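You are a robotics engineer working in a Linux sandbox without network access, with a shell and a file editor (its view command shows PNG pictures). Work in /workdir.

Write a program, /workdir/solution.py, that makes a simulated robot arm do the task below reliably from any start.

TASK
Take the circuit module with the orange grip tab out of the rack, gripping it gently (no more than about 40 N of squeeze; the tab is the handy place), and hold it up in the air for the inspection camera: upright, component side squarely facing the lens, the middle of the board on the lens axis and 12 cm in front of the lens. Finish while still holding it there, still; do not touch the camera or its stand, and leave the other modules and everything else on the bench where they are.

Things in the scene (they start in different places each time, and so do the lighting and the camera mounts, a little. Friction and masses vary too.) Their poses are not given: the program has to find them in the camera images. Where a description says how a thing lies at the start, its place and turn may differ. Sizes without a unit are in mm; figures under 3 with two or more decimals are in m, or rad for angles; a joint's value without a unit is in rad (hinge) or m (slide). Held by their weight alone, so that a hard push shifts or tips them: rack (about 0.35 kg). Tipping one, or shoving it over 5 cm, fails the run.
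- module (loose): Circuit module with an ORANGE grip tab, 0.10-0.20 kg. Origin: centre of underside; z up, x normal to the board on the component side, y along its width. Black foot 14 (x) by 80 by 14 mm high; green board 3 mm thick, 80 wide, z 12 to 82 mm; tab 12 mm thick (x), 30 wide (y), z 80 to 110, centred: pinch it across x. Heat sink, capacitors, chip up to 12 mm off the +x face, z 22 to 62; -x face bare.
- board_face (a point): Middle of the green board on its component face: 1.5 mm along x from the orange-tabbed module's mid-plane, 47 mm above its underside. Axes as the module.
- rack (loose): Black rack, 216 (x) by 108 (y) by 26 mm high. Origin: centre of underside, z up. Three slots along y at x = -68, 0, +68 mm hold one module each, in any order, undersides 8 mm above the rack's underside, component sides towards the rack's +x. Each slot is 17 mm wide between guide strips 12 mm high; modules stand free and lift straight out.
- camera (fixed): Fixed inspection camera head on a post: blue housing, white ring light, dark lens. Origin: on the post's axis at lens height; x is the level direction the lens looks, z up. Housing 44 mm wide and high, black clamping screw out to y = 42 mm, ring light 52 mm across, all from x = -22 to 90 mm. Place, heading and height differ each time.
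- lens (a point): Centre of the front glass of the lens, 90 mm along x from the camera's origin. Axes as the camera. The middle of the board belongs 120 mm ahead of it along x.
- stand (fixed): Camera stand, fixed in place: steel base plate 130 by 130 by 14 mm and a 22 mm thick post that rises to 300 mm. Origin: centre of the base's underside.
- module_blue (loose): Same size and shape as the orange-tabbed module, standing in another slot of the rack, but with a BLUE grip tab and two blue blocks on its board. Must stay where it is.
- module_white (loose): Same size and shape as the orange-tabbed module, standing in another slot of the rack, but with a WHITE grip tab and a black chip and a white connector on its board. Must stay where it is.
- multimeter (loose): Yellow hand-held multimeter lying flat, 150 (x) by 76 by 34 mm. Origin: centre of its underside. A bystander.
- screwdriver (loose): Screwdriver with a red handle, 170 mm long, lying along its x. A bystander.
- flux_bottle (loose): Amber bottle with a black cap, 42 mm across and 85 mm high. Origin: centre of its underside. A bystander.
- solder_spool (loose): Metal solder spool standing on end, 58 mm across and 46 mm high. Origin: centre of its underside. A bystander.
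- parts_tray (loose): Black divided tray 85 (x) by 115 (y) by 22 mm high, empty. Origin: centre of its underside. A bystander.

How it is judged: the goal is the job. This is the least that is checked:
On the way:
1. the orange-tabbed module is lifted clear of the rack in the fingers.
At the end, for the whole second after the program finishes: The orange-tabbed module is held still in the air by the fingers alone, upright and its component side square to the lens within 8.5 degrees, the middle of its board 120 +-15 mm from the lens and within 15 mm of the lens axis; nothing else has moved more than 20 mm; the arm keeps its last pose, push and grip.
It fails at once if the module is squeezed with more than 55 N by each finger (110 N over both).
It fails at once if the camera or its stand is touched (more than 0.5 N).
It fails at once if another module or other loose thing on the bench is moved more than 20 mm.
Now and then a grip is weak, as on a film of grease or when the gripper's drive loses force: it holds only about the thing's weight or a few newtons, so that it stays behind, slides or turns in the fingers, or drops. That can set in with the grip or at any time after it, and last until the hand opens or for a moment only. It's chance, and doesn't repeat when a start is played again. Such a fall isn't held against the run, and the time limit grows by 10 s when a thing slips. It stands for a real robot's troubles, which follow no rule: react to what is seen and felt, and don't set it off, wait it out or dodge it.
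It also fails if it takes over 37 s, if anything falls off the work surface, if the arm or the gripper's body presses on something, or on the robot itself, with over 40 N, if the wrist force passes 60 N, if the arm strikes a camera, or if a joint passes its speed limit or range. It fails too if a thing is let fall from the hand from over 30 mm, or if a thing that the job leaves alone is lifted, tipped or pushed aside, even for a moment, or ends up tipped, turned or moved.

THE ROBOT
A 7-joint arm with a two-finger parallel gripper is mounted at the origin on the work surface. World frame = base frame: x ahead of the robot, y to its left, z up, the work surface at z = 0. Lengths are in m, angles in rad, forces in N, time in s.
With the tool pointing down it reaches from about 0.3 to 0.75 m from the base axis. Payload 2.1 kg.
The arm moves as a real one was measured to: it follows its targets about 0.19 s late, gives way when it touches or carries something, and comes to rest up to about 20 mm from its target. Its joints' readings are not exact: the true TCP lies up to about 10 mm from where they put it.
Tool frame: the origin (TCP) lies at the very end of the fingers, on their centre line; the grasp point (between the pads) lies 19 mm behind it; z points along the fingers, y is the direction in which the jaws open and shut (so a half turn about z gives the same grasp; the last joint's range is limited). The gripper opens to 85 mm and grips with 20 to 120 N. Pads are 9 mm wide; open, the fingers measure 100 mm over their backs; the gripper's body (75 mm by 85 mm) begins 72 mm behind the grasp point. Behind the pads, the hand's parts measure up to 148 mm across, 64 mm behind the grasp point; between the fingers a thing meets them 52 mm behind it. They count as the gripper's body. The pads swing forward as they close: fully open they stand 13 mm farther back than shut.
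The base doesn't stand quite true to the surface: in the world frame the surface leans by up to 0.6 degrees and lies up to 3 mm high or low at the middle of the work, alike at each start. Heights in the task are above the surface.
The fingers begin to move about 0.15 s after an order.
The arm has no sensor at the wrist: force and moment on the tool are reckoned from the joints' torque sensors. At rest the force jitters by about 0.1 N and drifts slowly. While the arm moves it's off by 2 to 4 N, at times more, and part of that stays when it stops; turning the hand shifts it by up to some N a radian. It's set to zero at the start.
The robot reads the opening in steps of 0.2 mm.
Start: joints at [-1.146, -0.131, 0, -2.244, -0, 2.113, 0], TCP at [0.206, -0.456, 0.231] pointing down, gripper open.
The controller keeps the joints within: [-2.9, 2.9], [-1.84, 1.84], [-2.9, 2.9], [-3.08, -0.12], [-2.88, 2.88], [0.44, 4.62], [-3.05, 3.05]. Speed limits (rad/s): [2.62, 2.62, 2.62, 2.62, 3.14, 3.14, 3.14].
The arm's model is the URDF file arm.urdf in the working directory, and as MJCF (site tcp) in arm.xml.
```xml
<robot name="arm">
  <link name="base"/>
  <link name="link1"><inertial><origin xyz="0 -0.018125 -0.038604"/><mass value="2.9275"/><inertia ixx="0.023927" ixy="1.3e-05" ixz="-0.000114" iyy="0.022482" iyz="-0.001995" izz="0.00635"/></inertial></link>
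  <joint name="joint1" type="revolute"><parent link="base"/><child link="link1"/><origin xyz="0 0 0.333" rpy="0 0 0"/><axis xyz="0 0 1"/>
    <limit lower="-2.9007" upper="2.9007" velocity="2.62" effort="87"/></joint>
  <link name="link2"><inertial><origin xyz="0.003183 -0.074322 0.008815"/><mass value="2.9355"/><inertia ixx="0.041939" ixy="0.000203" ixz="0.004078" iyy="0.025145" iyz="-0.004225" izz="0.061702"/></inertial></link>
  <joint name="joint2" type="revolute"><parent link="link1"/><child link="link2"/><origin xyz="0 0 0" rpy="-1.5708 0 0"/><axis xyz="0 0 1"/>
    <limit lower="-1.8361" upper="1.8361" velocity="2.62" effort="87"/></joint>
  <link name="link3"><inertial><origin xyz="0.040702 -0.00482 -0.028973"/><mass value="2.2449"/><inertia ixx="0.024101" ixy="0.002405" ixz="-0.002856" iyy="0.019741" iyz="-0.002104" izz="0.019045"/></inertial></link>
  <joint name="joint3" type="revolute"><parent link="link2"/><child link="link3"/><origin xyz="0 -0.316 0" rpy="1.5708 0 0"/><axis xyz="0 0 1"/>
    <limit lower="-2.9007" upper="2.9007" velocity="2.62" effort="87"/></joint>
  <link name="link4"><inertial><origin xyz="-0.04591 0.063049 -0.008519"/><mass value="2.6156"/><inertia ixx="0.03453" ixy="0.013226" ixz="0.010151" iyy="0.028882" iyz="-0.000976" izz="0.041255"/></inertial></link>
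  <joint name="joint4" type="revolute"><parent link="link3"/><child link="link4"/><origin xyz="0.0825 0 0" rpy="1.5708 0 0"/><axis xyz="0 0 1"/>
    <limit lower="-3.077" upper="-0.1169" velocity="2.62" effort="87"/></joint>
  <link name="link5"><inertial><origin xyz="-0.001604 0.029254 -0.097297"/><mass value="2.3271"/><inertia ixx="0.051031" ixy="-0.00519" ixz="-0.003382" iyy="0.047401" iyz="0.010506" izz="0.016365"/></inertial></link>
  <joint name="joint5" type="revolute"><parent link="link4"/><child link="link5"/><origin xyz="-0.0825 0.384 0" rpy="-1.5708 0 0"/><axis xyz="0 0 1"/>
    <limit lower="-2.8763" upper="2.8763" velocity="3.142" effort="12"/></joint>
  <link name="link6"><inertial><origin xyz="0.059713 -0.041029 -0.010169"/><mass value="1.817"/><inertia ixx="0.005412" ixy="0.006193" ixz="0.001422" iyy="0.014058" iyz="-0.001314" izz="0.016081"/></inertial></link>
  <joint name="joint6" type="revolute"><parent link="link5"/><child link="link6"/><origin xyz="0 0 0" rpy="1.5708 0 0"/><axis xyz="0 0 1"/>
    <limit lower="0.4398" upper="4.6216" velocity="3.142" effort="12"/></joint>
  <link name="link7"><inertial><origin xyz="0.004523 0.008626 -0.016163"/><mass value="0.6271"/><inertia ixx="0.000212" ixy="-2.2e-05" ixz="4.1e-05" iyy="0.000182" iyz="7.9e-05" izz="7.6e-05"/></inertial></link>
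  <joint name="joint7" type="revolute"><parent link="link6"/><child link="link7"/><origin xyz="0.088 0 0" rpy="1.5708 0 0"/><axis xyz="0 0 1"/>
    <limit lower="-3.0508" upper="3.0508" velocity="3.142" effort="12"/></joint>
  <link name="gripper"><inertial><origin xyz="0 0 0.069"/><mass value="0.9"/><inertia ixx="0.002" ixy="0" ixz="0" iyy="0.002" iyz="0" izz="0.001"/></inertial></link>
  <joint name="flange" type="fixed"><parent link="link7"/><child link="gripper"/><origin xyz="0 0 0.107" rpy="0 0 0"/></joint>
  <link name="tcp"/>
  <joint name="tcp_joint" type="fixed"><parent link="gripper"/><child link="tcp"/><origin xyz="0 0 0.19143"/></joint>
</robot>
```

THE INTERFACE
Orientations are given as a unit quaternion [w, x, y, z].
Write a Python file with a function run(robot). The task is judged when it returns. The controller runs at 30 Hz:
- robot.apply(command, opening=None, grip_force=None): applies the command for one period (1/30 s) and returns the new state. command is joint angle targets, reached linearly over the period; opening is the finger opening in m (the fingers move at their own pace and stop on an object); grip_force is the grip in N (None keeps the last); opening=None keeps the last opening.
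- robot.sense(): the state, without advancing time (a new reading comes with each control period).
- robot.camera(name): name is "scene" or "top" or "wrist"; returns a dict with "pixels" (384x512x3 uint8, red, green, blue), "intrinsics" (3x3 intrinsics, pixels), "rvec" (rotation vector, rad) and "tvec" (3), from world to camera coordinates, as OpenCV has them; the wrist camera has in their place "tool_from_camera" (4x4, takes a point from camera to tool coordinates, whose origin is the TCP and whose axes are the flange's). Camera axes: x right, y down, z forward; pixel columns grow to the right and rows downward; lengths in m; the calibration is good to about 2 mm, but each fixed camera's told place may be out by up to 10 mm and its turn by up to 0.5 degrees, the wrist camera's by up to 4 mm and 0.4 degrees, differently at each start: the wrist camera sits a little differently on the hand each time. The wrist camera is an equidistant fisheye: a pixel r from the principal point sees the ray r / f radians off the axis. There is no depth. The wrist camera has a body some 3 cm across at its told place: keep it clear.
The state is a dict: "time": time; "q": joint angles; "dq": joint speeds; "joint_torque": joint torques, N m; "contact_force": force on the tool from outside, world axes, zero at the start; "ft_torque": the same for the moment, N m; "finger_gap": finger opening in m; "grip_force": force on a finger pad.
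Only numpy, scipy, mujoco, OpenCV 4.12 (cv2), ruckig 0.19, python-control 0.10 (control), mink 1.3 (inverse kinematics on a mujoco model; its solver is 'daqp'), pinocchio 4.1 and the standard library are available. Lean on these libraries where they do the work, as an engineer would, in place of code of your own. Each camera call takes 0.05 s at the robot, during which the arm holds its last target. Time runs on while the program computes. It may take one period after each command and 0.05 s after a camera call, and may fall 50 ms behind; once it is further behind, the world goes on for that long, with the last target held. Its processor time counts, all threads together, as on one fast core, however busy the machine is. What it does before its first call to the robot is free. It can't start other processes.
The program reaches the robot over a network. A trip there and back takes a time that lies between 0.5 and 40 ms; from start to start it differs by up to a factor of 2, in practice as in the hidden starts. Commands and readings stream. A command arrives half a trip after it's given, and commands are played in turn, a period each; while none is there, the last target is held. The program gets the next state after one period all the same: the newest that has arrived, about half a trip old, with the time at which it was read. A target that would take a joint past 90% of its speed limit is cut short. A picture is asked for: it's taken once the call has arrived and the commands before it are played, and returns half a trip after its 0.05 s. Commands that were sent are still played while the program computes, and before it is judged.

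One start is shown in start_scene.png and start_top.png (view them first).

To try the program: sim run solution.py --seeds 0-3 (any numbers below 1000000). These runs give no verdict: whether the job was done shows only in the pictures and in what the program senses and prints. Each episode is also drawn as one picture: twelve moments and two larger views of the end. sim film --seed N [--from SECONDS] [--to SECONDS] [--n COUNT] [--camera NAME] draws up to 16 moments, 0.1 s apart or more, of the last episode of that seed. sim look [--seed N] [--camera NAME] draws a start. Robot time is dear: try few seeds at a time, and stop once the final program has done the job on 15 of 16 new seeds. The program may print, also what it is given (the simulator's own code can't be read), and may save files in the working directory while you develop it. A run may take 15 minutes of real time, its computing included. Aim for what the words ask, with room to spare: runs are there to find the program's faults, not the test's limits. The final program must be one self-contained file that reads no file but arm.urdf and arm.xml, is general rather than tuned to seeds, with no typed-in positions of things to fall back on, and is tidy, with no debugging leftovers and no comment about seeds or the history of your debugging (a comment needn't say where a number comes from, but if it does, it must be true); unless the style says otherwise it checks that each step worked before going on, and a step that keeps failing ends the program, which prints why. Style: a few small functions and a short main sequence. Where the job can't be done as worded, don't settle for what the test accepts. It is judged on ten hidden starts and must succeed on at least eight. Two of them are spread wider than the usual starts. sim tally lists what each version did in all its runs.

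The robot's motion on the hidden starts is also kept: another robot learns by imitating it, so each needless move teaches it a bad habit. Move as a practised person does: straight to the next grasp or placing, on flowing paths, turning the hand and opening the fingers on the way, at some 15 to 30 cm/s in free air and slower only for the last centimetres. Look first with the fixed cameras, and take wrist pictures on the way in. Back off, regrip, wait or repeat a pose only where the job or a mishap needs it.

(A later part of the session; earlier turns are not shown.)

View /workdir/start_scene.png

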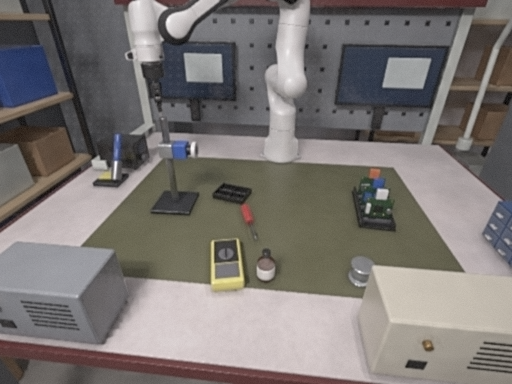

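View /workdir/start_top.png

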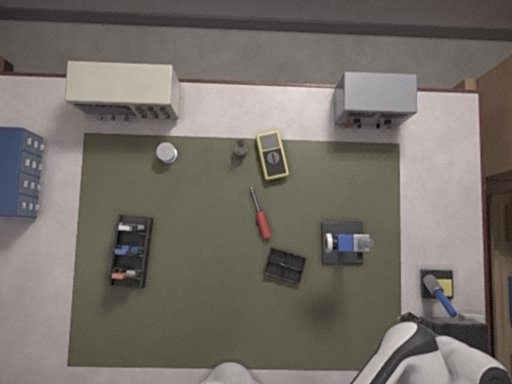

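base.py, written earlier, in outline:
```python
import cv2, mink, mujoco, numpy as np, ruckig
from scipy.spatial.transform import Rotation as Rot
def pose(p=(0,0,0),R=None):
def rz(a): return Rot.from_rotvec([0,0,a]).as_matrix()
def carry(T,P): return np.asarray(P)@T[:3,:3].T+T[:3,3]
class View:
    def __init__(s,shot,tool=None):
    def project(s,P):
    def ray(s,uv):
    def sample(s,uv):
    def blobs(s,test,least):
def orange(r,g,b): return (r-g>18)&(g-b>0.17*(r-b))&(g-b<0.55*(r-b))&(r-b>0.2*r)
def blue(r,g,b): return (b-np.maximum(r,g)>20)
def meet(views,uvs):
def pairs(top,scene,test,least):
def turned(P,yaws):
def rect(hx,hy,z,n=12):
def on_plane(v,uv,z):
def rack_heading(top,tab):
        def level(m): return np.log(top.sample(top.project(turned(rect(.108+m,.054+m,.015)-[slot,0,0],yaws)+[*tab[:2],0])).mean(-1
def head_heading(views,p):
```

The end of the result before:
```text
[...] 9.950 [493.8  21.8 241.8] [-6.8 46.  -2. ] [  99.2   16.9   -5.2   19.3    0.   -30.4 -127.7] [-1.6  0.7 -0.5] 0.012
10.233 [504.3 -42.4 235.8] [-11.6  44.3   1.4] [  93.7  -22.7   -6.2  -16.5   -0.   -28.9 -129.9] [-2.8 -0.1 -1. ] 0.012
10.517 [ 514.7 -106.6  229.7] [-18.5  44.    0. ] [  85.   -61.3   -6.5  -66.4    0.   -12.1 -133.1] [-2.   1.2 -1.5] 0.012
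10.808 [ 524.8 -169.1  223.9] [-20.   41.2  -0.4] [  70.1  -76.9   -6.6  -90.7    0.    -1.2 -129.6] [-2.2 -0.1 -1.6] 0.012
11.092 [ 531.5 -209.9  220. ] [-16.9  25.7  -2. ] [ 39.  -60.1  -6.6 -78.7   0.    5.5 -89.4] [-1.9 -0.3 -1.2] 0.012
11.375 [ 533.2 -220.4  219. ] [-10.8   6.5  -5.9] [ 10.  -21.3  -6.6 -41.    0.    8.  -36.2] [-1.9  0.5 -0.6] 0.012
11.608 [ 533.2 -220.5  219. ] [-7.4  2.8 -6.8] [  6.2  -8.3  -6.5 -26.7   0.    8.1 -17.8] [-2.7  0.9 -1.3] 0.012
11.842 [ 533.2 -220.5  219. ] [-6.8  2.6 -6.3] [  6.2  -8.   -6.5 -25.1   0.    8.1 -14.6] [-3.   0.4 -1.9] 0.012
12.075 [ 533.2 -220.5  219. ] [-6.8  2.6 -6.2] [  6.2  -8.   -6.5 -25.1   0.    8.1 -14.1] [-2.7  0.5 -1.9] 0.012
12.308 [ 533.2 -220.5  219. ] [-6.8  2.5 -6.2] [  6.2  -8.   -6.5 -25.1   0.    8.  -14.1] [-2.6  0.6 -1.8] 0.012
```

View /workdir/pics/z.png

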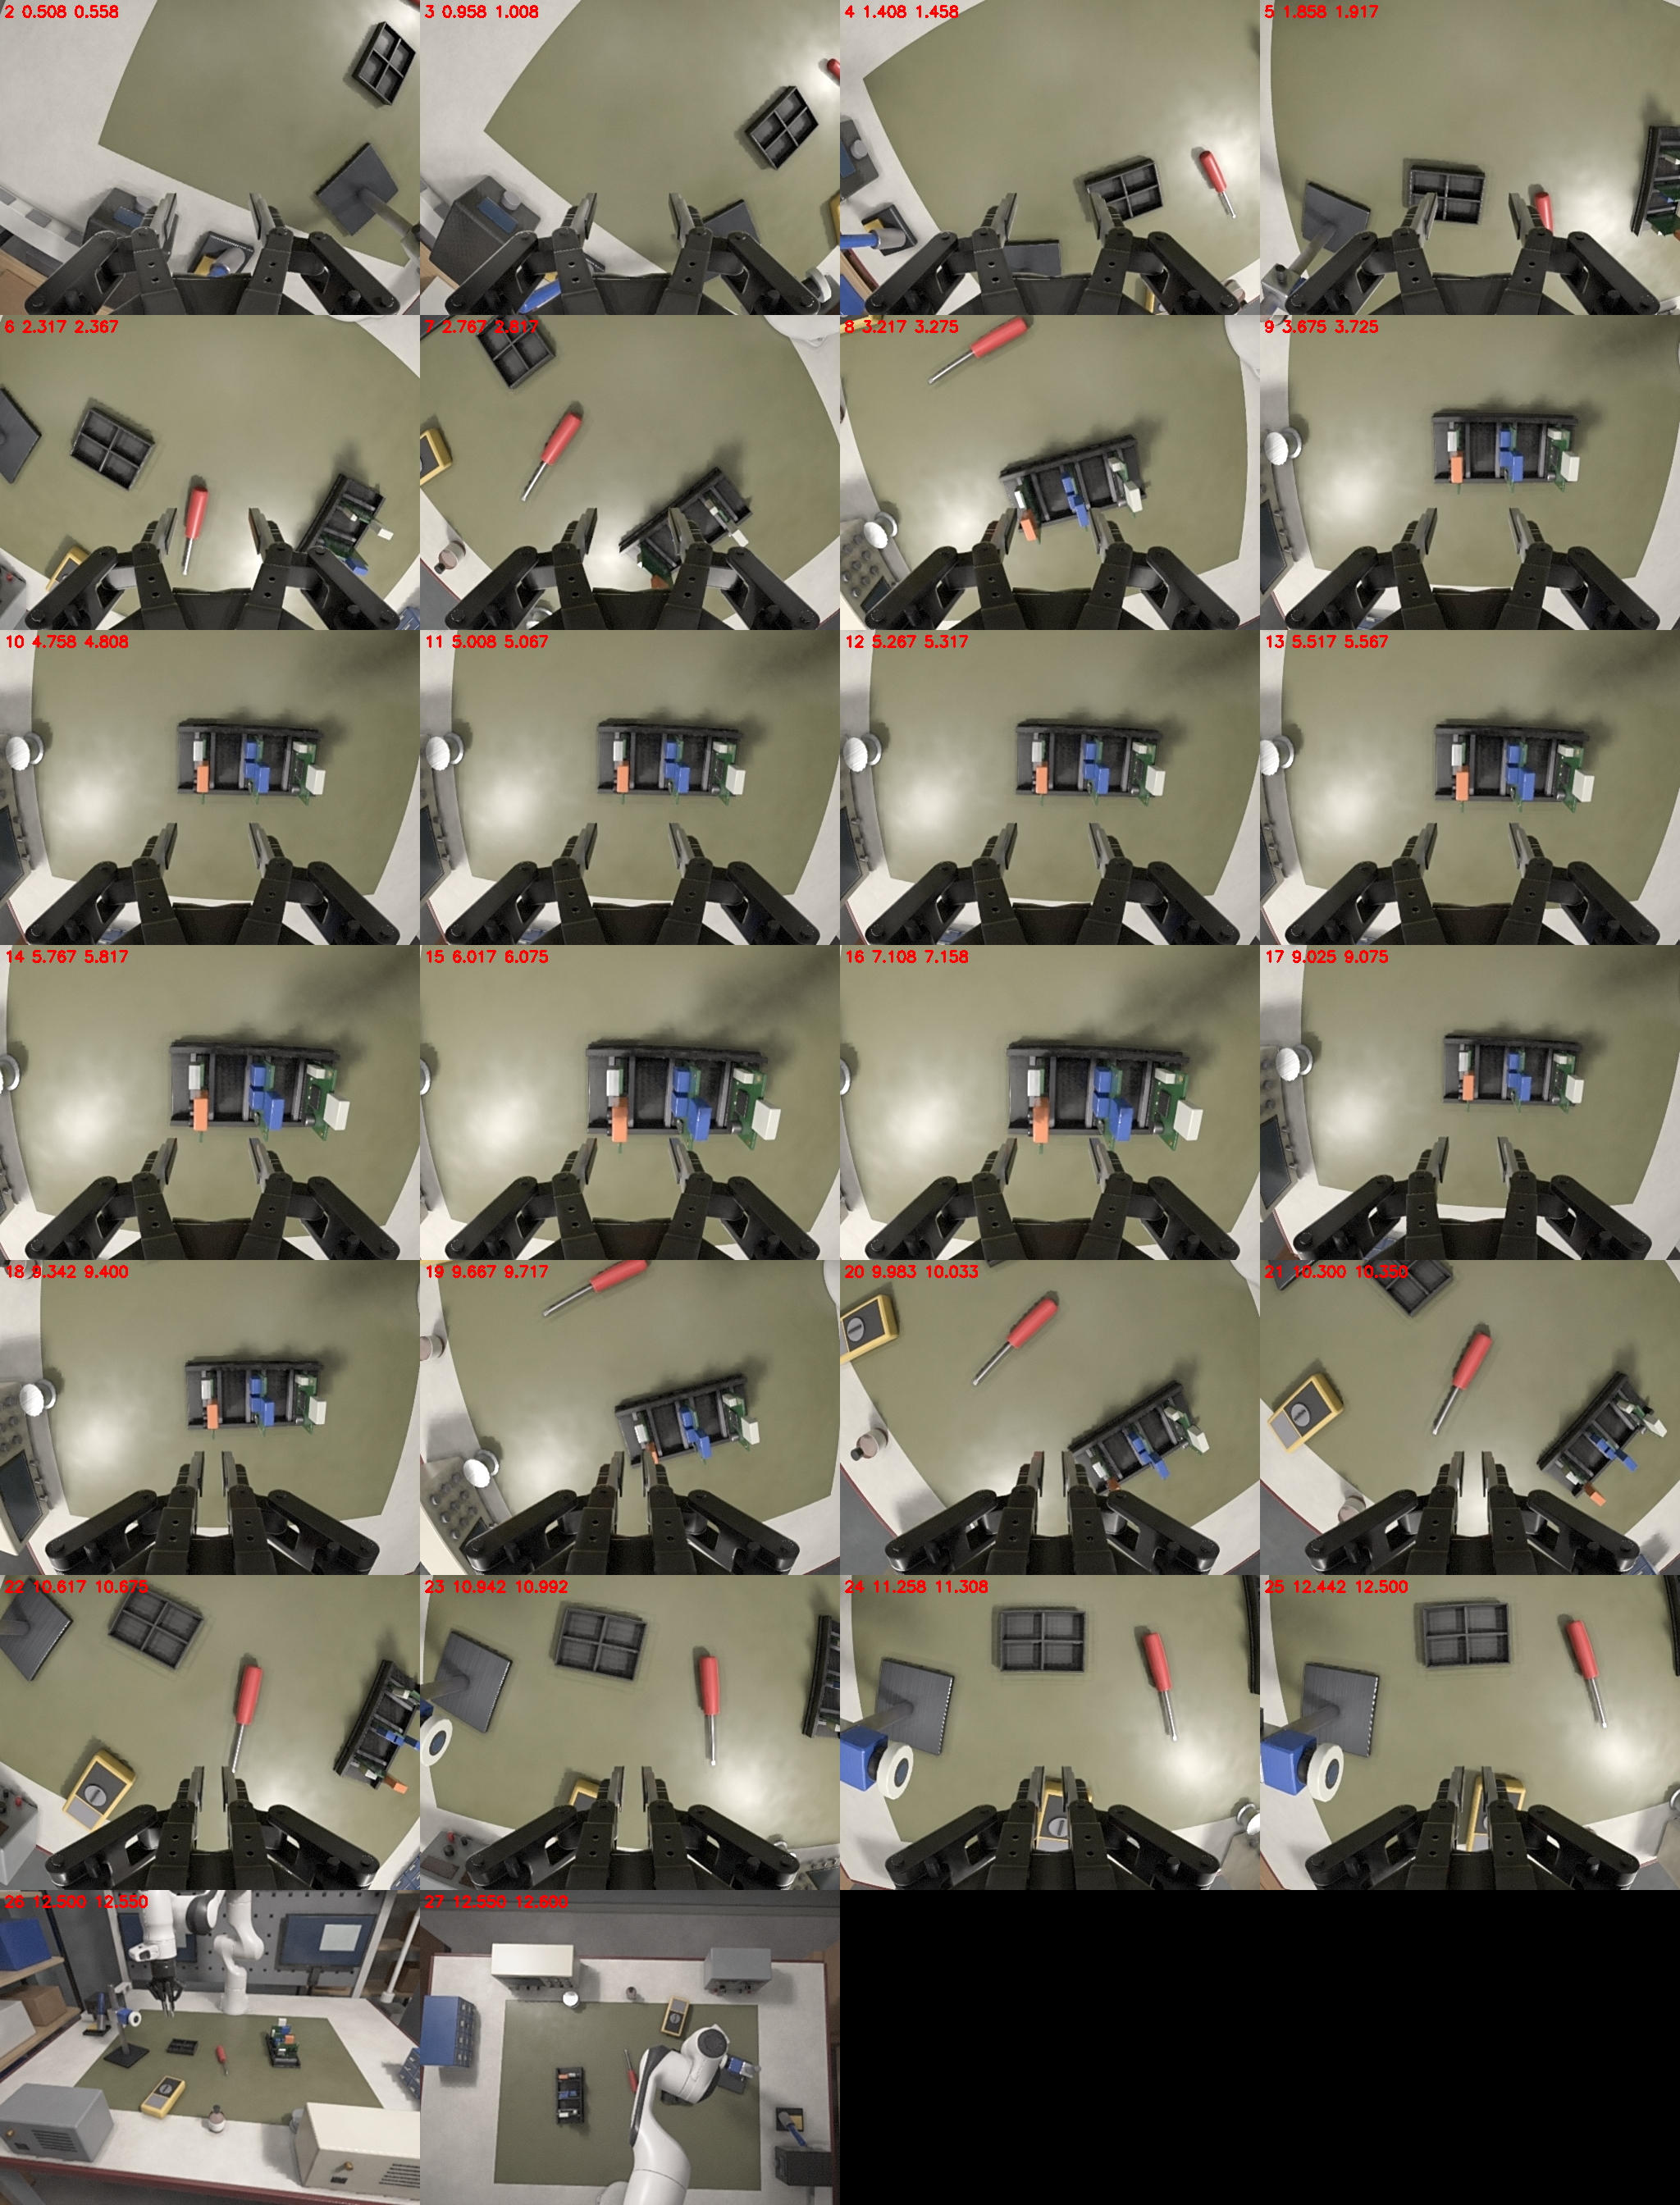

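```bash
cd /workdir; python - <<'E'
import pickle,numpy as np,cv2
np.set_printoptions(precision=4,suppress=True,linewidth=200)
for f in('e462','e553'):
    log,shots=pickle.load(open(f'data/{f}.pkl','rb'))
    c=np.array([l[0] for l in log]);q=np.array([l[1]['q'] for l in log]);v=np.array([l[1]['dq'] for l in log]);t=np.array([l[1]['time'] for l in log])
    ac=np.gradient(v,t,axis=0)
    ok=np.r_[False,np.diff(t)<.04]; ok&=np.roll(ok,1)
    for j in range(7):
        m=ok&(abs(v[:,j])>.01)
        if m.sum()<10: continue
        A=np.c_[v[m,j],np.sign(v[m,j]),np.ones(m.sum()),ac[m,j]]; e=(c-q)[m,j]
        x=np.linalg.lstsq(A,e,rcond=None)[0]; print(f,j,x,np.std(A@x-e).round(4))
log,shots=pickle.load(open('data/e462.pkl','rb'))
l2,s2=pickle.load(open('data/e553.pkl','rb'))
def z(c,u,v,r=110): return cv2.resize(c['pixels'][v-r:v+r,max(0,u-r):max(0,u-r)+2*r,::-1],None,fx=4,fy=4,interpolation=cv2.INTER_CUBIC)
k=[i for i,s in enumerate(s2) if 6<s[2]['time']<6.7][-1]
cv2.imwrite('pics/z.png',np.vstack([np.hstack([z(shots[16][1],300,190),z(shots[25][1],100,190)]),np.hstack([z(s2[k][1],256,190),z(s2[-3][1],100,190)])]))
E
```

View /workdir/pics/z.png

```text
e462 0 [0.1867 0.009  0.0022 0.0096] 0.0042
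e462 1 [ 0.2524  0.012  -0.0063  0.0301] 0.0117
e462 2 [ 0.0497 -0.     -0.0058  0.014 ] 0.0035
e462 3 [0.2436 0.0134 0.0047 0.0199] 0.011
e462 5 [ 0.2071  0.0092 -0.0019  0.0149] 0.0083
e462 6 [ 0.1975  0.0162 -0.0017  0.0096] 0.0049
e553 0 [0.1803 0.0091 0.0034 0.0106] 0.0039
e553 1 [ 0.2358  0.0129 -0.0055  0.0302] 0.0122
e553 2 [ 0.1111 -0.0014 -0.0058  0.0129] 0.0031
e553 3 [0.2439 0.0143 0.0068 0.0173] 0.0122
e553 5 [ 0.1616  0.0255 -0.0025  0.0151] 0.0031
e553 6 [ 0.1979  0.0159 -0.0024  0.0099] 0.0049
Traceback (most recent call last):
  File "<stdin>", line 16, in <module>
IndexError: list index out of range
```

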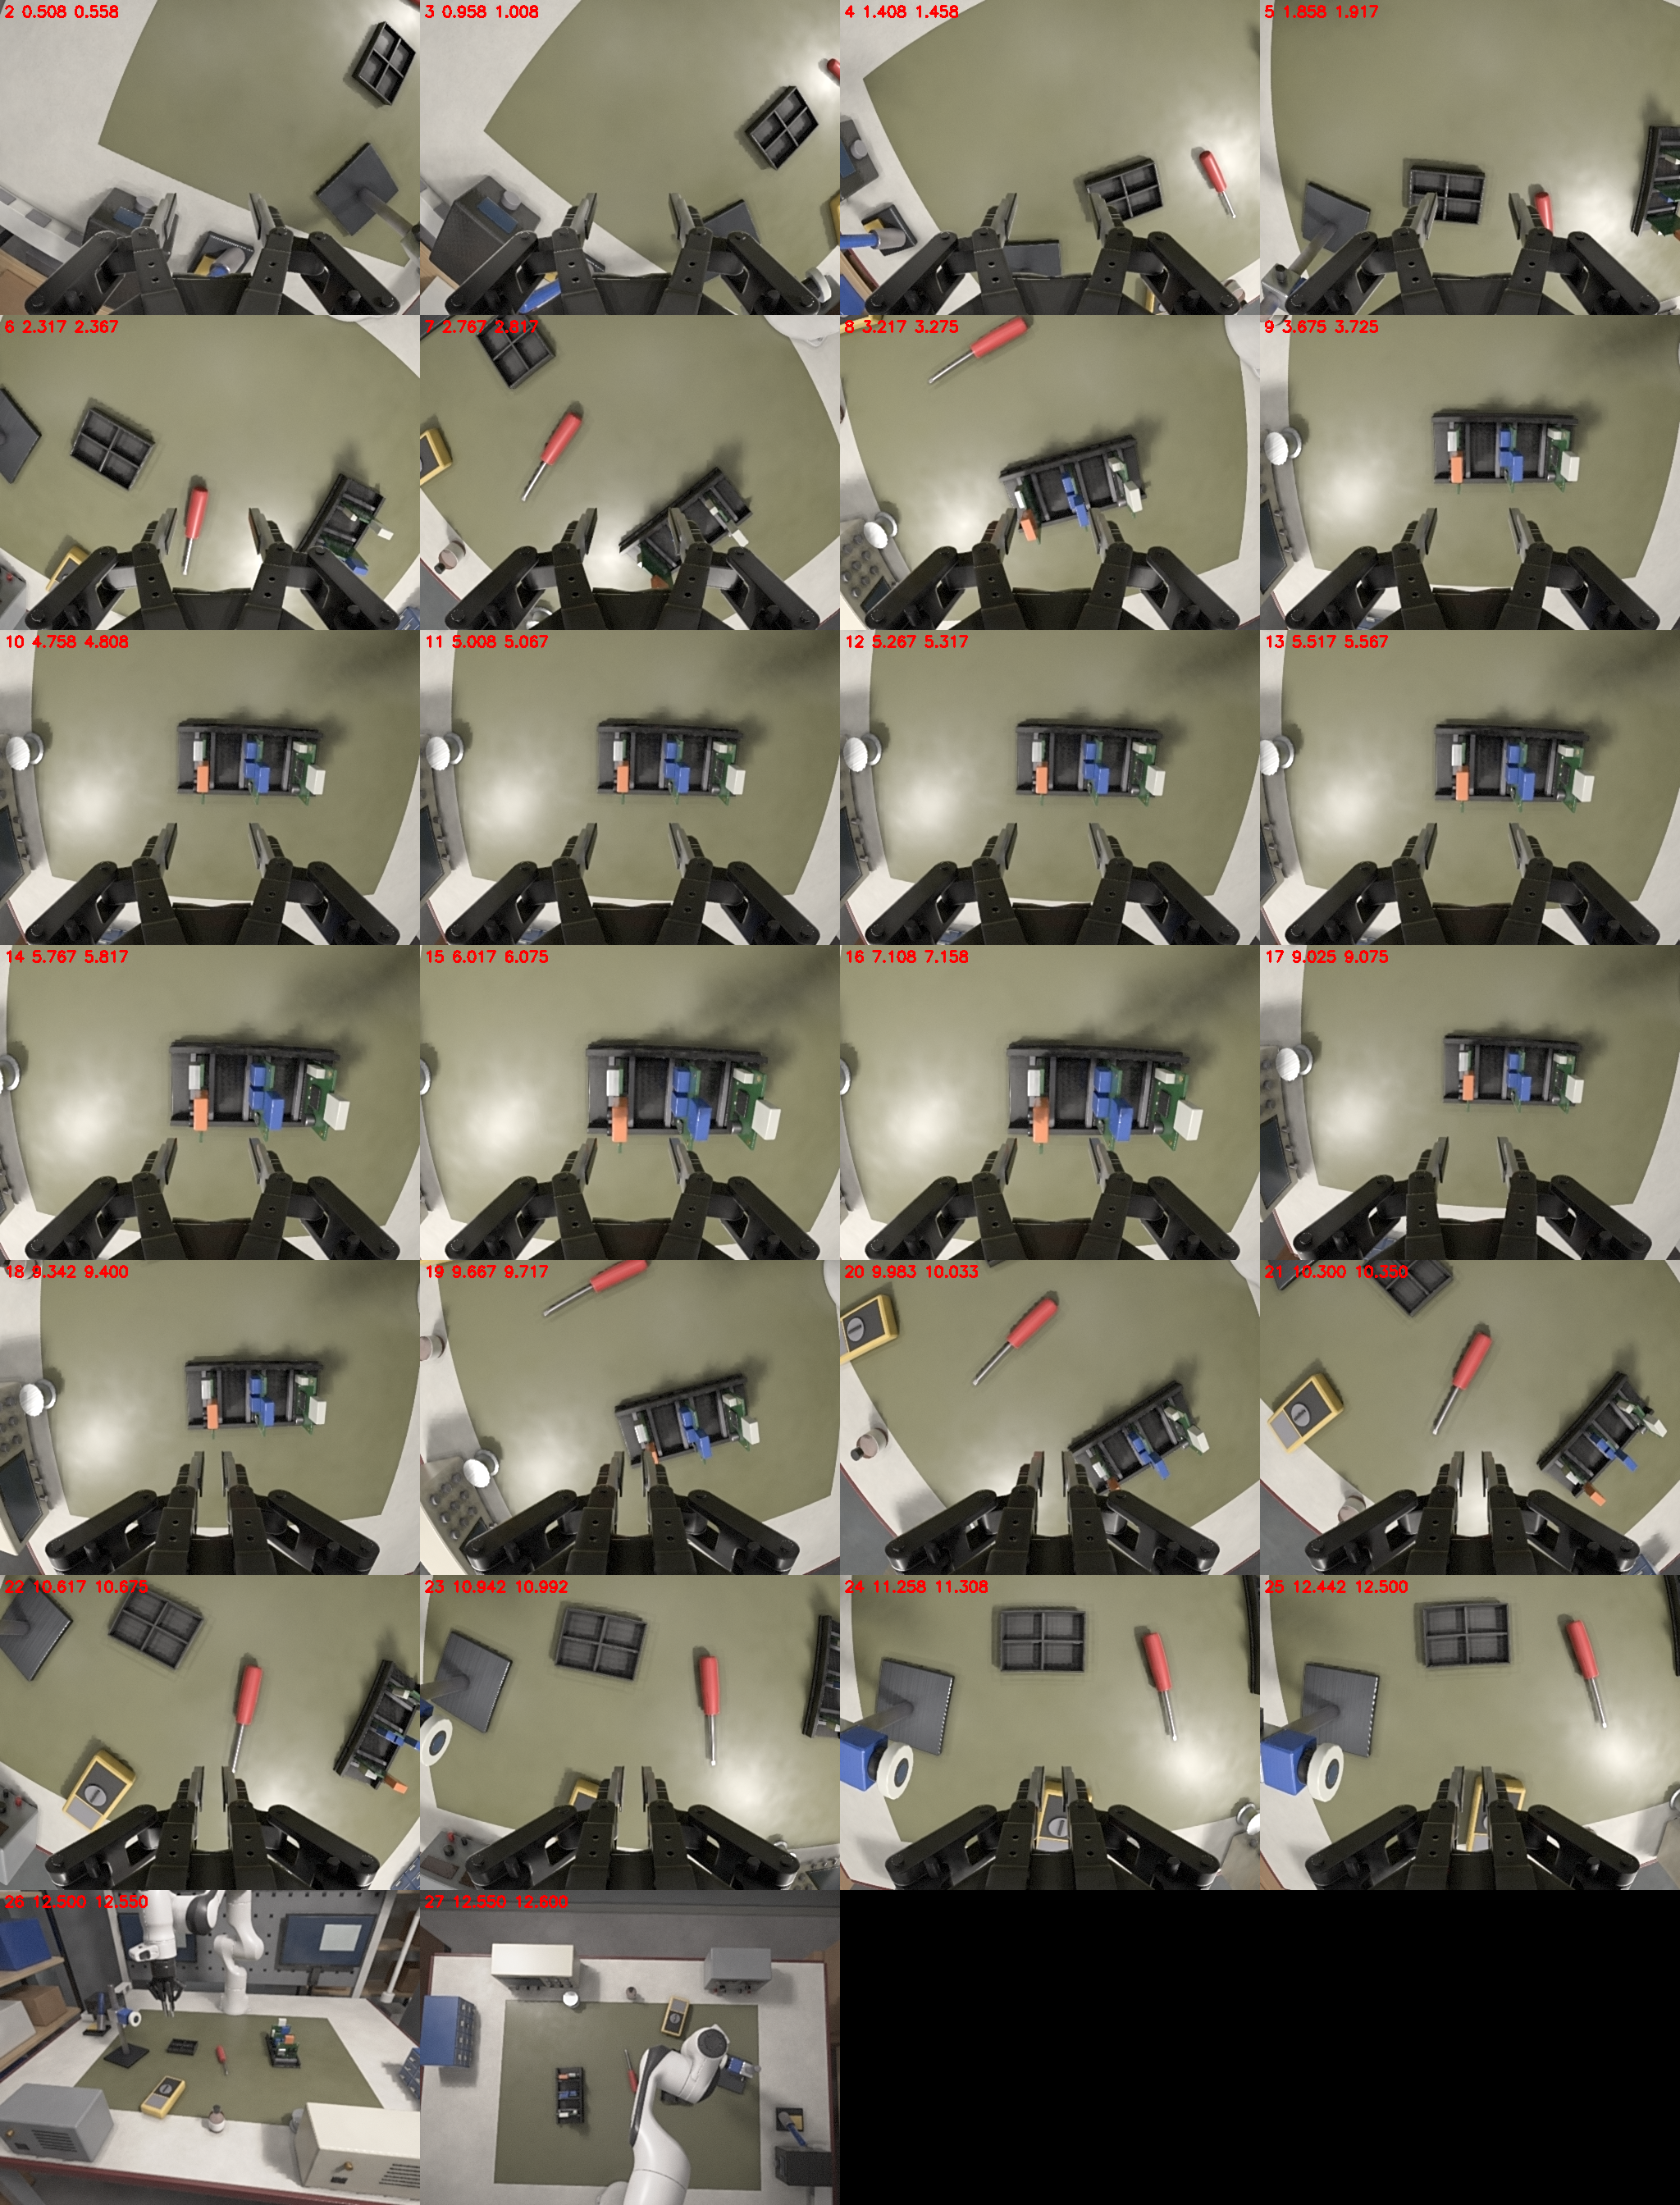

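```bash
cd /workdir; python - <<'E'
import pickle,numpy as np,cv2
log,shots=pickle.load(open('data/e462.pkl','rb'))
l2,s2=pickle.load(open('data/e553.pkl','rb'))
def z(c,u,v,r=110): return cv2.resize(c['pixels'][v-r:v+r,max(0,u-r):max(0,u-r)+2*r,::-1],None,fx=4,fy=4,interpolation=cv2.INTER_CUBIC)
print([round(s[2]['time'],1) for s in s2])
k=[i for i,s in enumerate(s2) if s[2]['time']<7][-1]
cv2.imwrite('pics/z.png',np.vstack([np.hstack([z(shots[16][1],300,190),z(shots[25][1],100,190)]),np.hstack([z(s2[k][1],256,190),z(s2[-3][1],100,190)])]))
E
```

View /workdir/pics/z.png

```text
[0.0, 0.1, 0.5, 1.0, 1.4, 1.9, 2.3, 2.8, 3.2, 4.5, 4.7, 5.0, 5.2, 5.5, 5.7, 6.8, 8.7, 9.1, 9.4, 9.7, 10.0, 10.3, 11.5, 11.6, 11.6]
```

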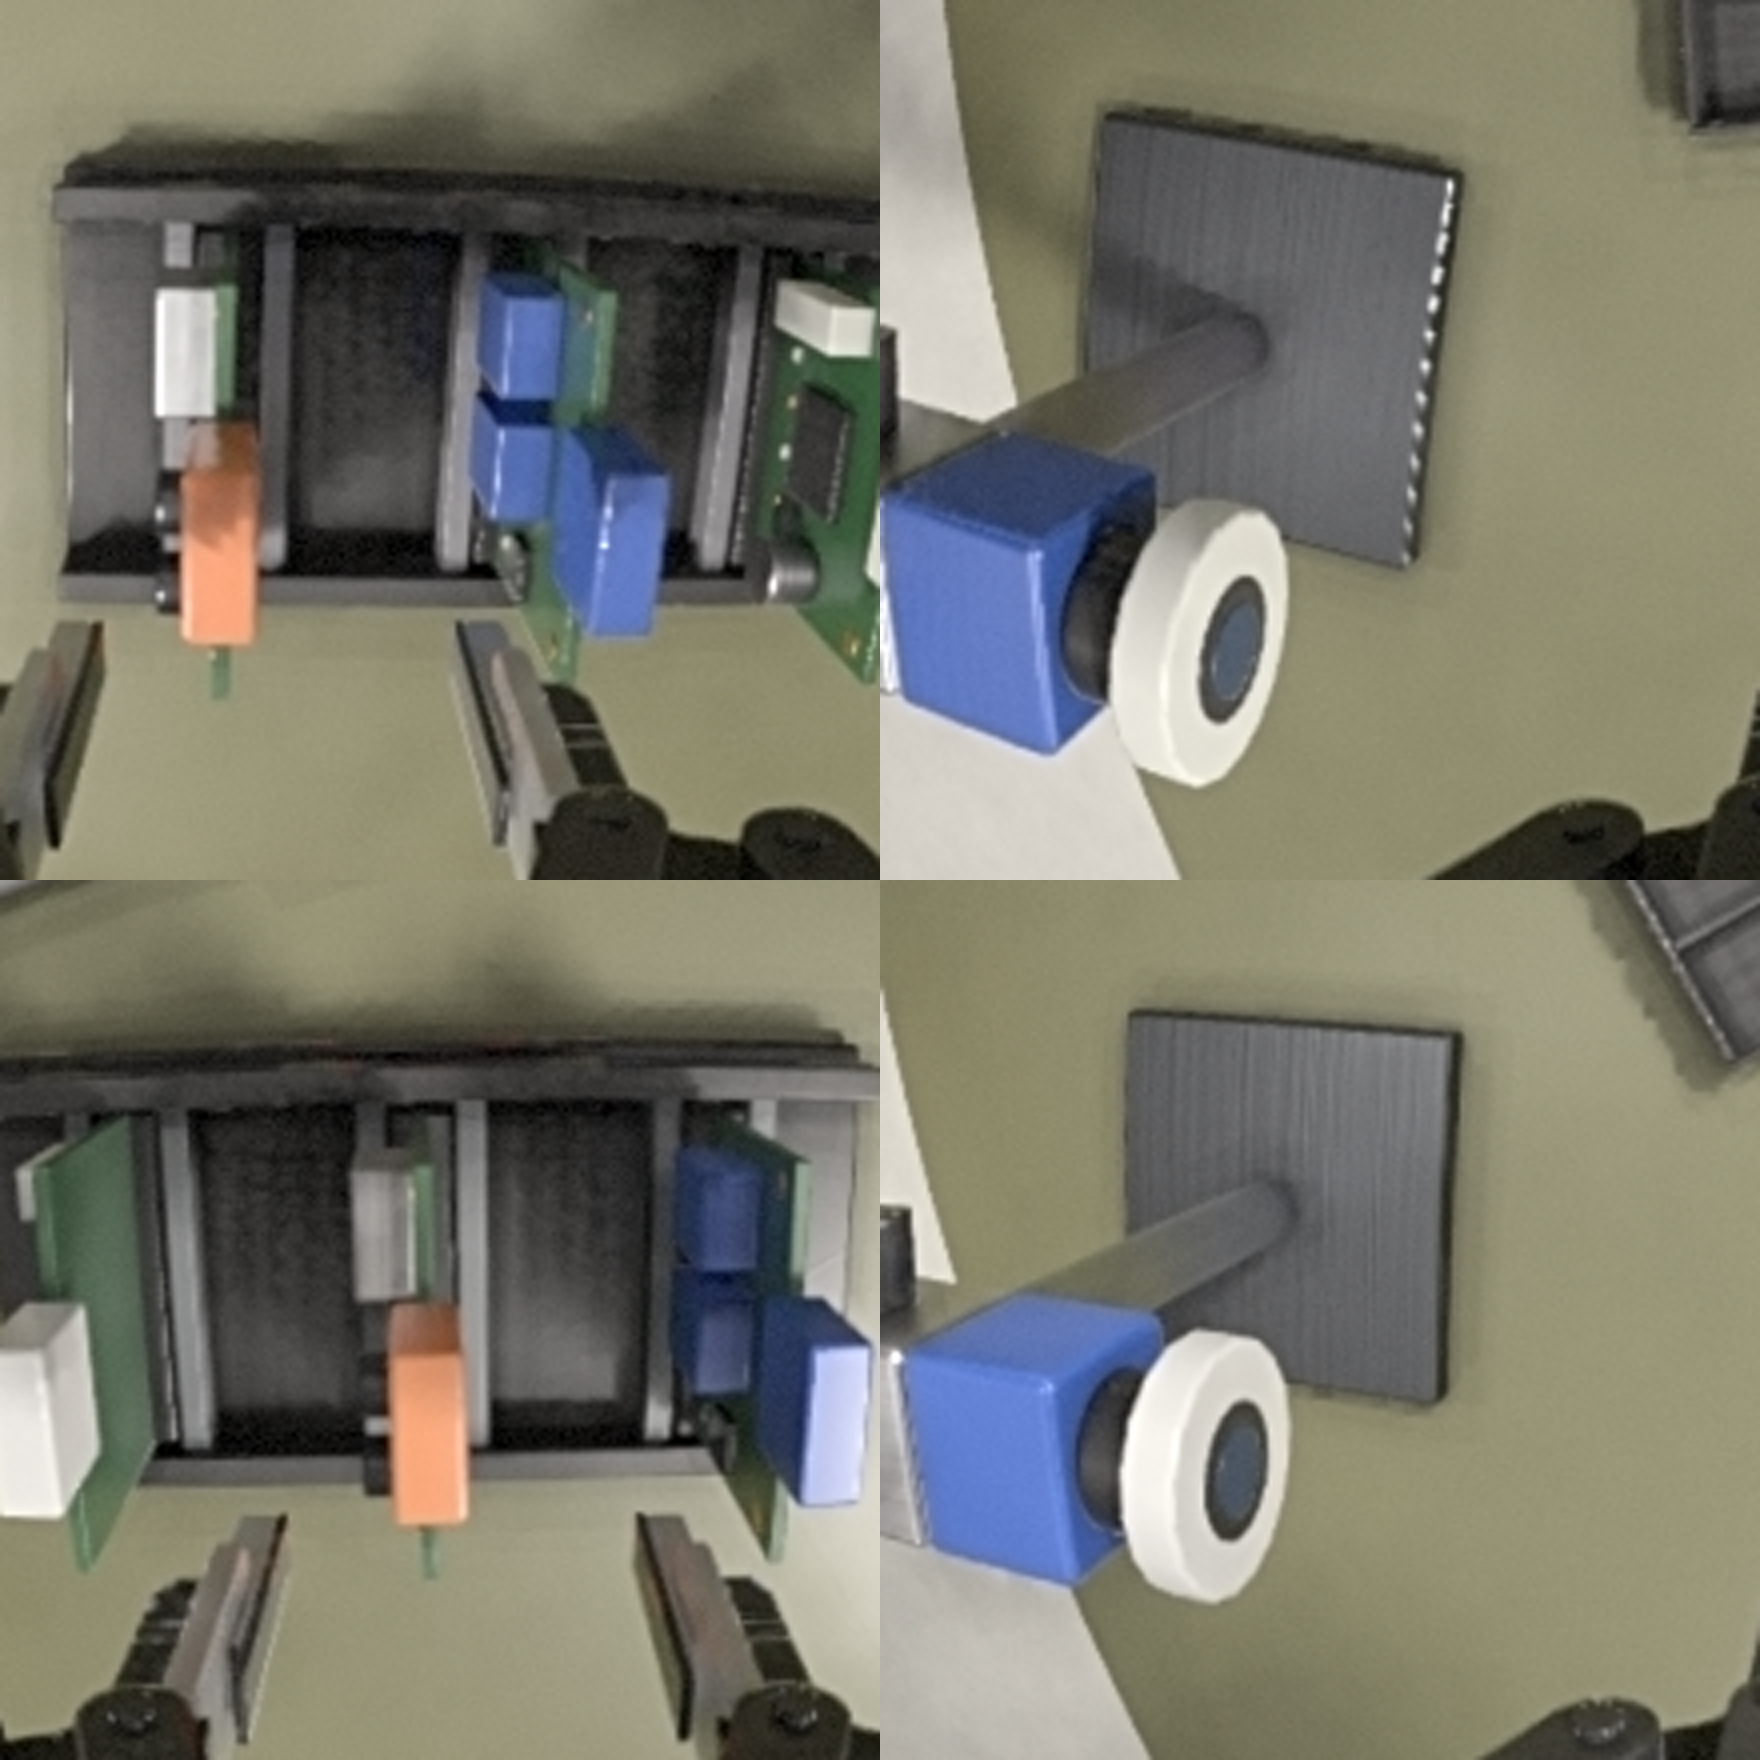

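```bash
cd /workdir; cat > fitlib.py <<'E'
from base import *
import itertools
def box(x,y,z): return np.array(list(itertools.product(x,y,z)))/1e3
def drum(x,r):
    a=np.linspace(0,2*np.pi,24,endpoint=False)
    return np.vstack([np.c_[np.full(24,e),r*np.cos(a),r*np.sin(a)] for e in x])/1e3
ORANGE,BLUE,GREEN,WHITE,DARK=np.array([[1,-.5,-.5],[-.5,-.5,1],[-1.5,1.5,0],[.2,.2,.2],[-.3,-.3,0]])
def outline(view,parts,T):
    """points, tangents, keys"""
    eye=carry(np.linalg.inv(T),view.eye); out=[]
    for i,(V,key) in enumerate(parts):
        if key is None: continue
        uv=view.project(carry(T,V)).astype(np.float32); h=cv2.convexHull(uv,returnPoints=False)[:,0]
        for a,b in zip(h,np.roll(h,-1)):
            n=max(1,int(np.linalg.norm(uv[b]-uv[a])/3))
            out+= [np.r_[V[a]+(V[b]-V[a])*(k+.5)/n,V[b]-V[a],key,i] for k in range(n)]
    out=np.array(out); P=out[:,:3]; seen=np.ones(len(P),bool)
    for i,(V,_) in enumerate(parts):
        t=(np.array([V.min(0),V.max(0)])[:,None]-eye)/(P-eye+1e-9)
        near,far=t.min(0).max(1),t.max(0).min(1)
        seen&=(out[:,9]==i)|(near>far)|(near>.995)
    return out[seen,:3],out[seen,3:6],out[seen,6:9]
def edges(view,parts,T,reach):
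    P,D,key=outline(view,parts,T); uv=view.project(carry(T,P)); d=view.project(carry(T,P+.01*D))-uv
    n=np.c_[d[:,1],-d[:,0]]/(np.linalg.norm(d,axis=1,keepdims=True)+1e-12)
    s=np.arange(-reach-1,reach+1.1,.5)
    prof=np.einsum('nkc,nc->nk',view.sample(uv[:,None]+s[:,None]*n[:,None]),key)
    g=prof[:,:-4]-prof[:,4:]; s=s[2:-2]
    k=np.argmax(g*np.exp(-.5*(s/reach)**2),1).clip(1,len(s)-2); r=np.arange(len(P)); a,b,c=g[r,k-1],g[r,k],g[r,k+1]
    off=s[k]+.25*np.clip((c-a)/np.maximum(2*b-a-c,1e-6),-2,2)
    inside=((uv>3)&(uv<[508,380])).all(1); ok=inside&(b>8)
    return P[ok],(uv+off[:,None]*n)[ok],n[ok],inside.sum()
def nudge(T,x): return pose(T[:3,3]+x[:3],Rot.from_rotvec(x[3:]).as_matrix()@T[:3,:3])
def fit(views,parts,T0,sigma,reaches=(8,4,2)):
    x=np.zeros(6); sigma=np.array(sigma)+1e-9
    for reach in reaches:
        E=[edges(v,parts,nudge(T0,x),reach) for v in views]
        def res(x):
            T=nudge(T0,x); return np.concatenate([((v.project(carry(T,P))-uv)*n).sum(1) for v,(P,uv,n,_) in zip(views,E)])
        r=res(x); J=np.array([(res(x+1e-5*e)-r)/1e-5 for e in np.eye(6)]).T; dx=np.zeros(6)
        for k in range(6):
            w=.25/(1+((r+J@dx)/(reach/(2+k)+.3))**2)
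            dx=-np.linalg.solve(J.T*w@J+np.diag(sigma**-2),J.T*w@r+x/sigma**2)
        x=x+dx
    r=r+J@dx
    fit.r=r
    return nudge(T0,x),(abs(r)<1).sum()/max(1,sum(e[3] for e in E))
def draw(view,parts,T,k=4,pad=25):
    P,_,_=outline(view,parts,T); uv=view.project(carry(T,P)); im=cv2.resize(view.rgb[:,:,::-1],None,fx=k,fy=k,interpolation=cv2.INTER_CUBIC)
    for u in uv: cv2.circle(im,tuple(((u+.5)*k-.5).round().astype(int).tolist()),1,(0,0,255),-1)
    c=((uv.min(0)+uv.max(0))/2*k).astype(int); r=int(max(np.ptp(uv,axis=0))/2*k+pad*k/2)
    return cv2.resize(cv2.getRectSubPix(im,(2*r,2*r),(float(c[0]),float(c[1]))),(480,480))
def sheet(ims,n=4,name='pics/z.png'):
    ims=list(ims)
    while len(ims)%n: ims.append(ims[0]*0)
    cv2.imwrite(name,np.vstack([np.hstack(ims[i:i+n]) for i in range(0,len(ims),n)]))
_m=mujoco.MjModel.from_xml_path('arm.xml'); _c=mink.Configuration(_m)
def fk(q):
    _c.update(q); return _c.get_transform_frame_to_world('tcp','site').as_matrix()
def wview(shot,back=.05):
    n,c,a,b=shot
    if n!='wrist': return View(c)
    f=np.clip((b['time']-back-a['time'])/(b['time']-a['time']),-2,2); return View(c,fk(a['q']+f*(b['q']-a['q'])))
def head(x0=22,x1=60,r0=78,r1=90,rr=26,lr=12.5,hw=22):
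    return [(box((x0,x1),(-hw,hw),(-hw,hw)),BLUE),(drum((r0,r1),rr),WHITE),(drum((r1+.3,),lr),-WHITE),(drum((x1,r0),16),None),(box((-22,x0),(-22,22),(-22,22)),None)]
MODULE=[(box((-6,6),(-15,15),(80,110)),ORANGE),(box((-1.5,1.5),(-40,40),(12,82)),GREEN),(box((-7,7),(-40,40),(0,14)),None),(box((1.5,13.5),(-36,36),(22,62)),None)]
def yaw(T): return np.degrees(np.arctan2(T[1,0],T[0,0]))
E
cat > t2.py <<'E'
from fitlib import *; import pickle,time
np.set_printoptions(precision=1,suppress=True,linewidth=200)
ims=[]
for f,tab,y,h,hy in(('e462',[.4625,.2145],.105,[.51,-.3859,.194],1.3),('e553',[.5538,.0943],-.33,[.5204,-.3179,.2316],1.3)):
    log,shots=pickle.load(open(f'data/{f}.pkl','rb'))
    T0=pose([*tab,.008],rz(y))
    for i,s in enumerate(shots):
        if s[0]=='wrist' and 3<s[2]['time']<9.2:
            v=wview(s); uv=v.project(carry(T0,[0,0,.1])); B=v.blobs(orange,100)
            if not B: continue
            u=min(B,key=lambda b:np.linalg.norm(b[0]-uv))[0]; T=T0.copy(); T[:2,3]=on_plane(v,u,.108)[:2]
            t=time.time(); T,q=fit([v],MODULE,T,[.01,.01,.01,0,0,.05]); print(i,round(s[2]['time'],2),T[:3,3]*1e3,round(yaw(T),1),round(q,2),v.eye*1e3,round(time.time()-t,3))
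            if 6.5<s[2]['time']<7.5 or 3<s[2]['time']<3.3: ims.append(draw(v,MODULE,T))
    v=wview(shots[-3]); T=pose(h-rz(hy)@[.043,0,0],rz(hy)); H=head()
    T,q=fit([v],H,T,[.02,.02,.02,0,0,.1],(20,12,8,4,2)); print(T[:3,3]*1e3,yaw(T),q); ims.append(draw(v,H,T))
    p=dict(x0=22,x1=60,r0=78,r1=90,rr=26,lr=12.5)
    def cost(p):
        T2,q=fit([v],head(**p),T,[.02,.02,.02,0,0,.1],(4,2,2)); return np.mean(np.minimum(abs(fit.r),1.5)),T2
    c,_=cost(p)
    for st in(2,1,1,.5,.5):
        for k in p:
            if k in('rr','r1'): continue
            for d in(-st,st):
                p2={**p,k:p[k]+d}; c2,T2=cost(p2)
                if c2<c: c,p,T=c2,p2,T2
    print(p,c,T[:3,3]*1e3,yaw(T)); ims.append(draw(v,head(**p),T))
    PL=[(box((-65,65),(-65,65),(0,14)),DARK)]; S,q=fit([v],PL,pose([*T[:2,3],0],T[:3,:3]),[.02,.02,.02,0,0,.1]); print('plate',S[:3,3]*1e3,yaw(S),q)
sheet(ims)
E
python t2.py
```

View /workdir/pics/z.png

```text
8 3.22 [470.4 215.9   6.8] 4.4 0.61 [402.3  59.9 408.8] 0.01
9 3.67 [469.8 212.7   6.2] 4.1 0.75 [454.9 124.  406. ] 0.006
10 4.76 [469.2 211.3   9.2] 4.4 0.78 [463.6 130.6 405.5] 0.006
11 5.01 [469.2 211.3   9.1] 4.4 0.78 [463.6 130.6 405.5] 0.005
12 5.27 [469.1 210.7  10.7] 4.6 0.75 [464.  130.8 402.5] 0.005
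13 5.52 [468.7 211.2  11. ] 4.6 0.78 [466.2 131.8 380.1] 0.005
14 5.77 [468.1 211.2  13.7] 4.4 0.79 [466.7 132.  343.2] 0.006
15 6.02 [467.8 212.2  13. ] 4.1 0.81 [467.  132.2 320.7] 0.006
16 7.11 [467.7 212.   13.4] 4.0 0.82 [467.5 132.4 318.6] 0.006
17 9.03 [469.2 210.6   9.6] 4.7 0.67 [467.5 132.2 424.8] 0.006
[ 496.2 -431.7  192.9] 69.53929973155849 0.7741935483870968
{'x0': 19.5, 'x1': 59, 'r0': 78, 'r1': 90, 'rr': 26, 'lr': 14.5} 0.3158292055422027 [ 498.3 -433.9  189.8] 70.41343534498763
plate [ 491.7 -428.8   15. ] 69.94265147926671 0.7073170731707317
8 3.22 [555.1  91.2   6.7] -18.7 0.71 [494.1   1.6 405.2] 0.005
9 4.47 [553.8  90.   10.5] -18.5 0.75 [519.9  17.5 404.6] 0.005
10 4.72 [553.8  90.2  10.1] -18.6 0.77 [519.9  17.5 404.6] 0.005
11 4.97 [553.7  90.2  10. ] -18.1 0.77 [520.3  17.6 400.9] 0.005
12 5.23 [553.3  90.6  10.6] -18.4 0.78 [522.3  17.9 379.2] 0.005
13 5.48 [553.1  91.6  11.1] -18.7 0.77 [523.   18.  342.7] 0.006
14 5.73 [552.6  92.   11.8] -18.7 0.84 [523.3  18.1 320.1] 0.006
15 6.83 [552.6  92.   12.5] -18.7 0.83 [523.7  18.2 318.2] 0.006
16 8.74 [554.2  90.    8.8] -19.2 0.68 [523.4  17.8 424.6] 0.005
17 9.06 [553.9  89.5   9.2] -18.5 0.66 [519.6   4.7 424.6] 0.005
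[ 507.3 -373.1  213.6] 70.97429094600483 0.828125
{'x0': 19.5, 'x1': 59, 'r0': 78, 'r1': 90, 'rr': 26, 'lr': 14.5} 0.2864100866635094 [ 508.9 -375.6  209.9] 71.21405778494444
plate [ 506.2 -375.5    8.4] 70.95900518299645 0.7657657657657657
```

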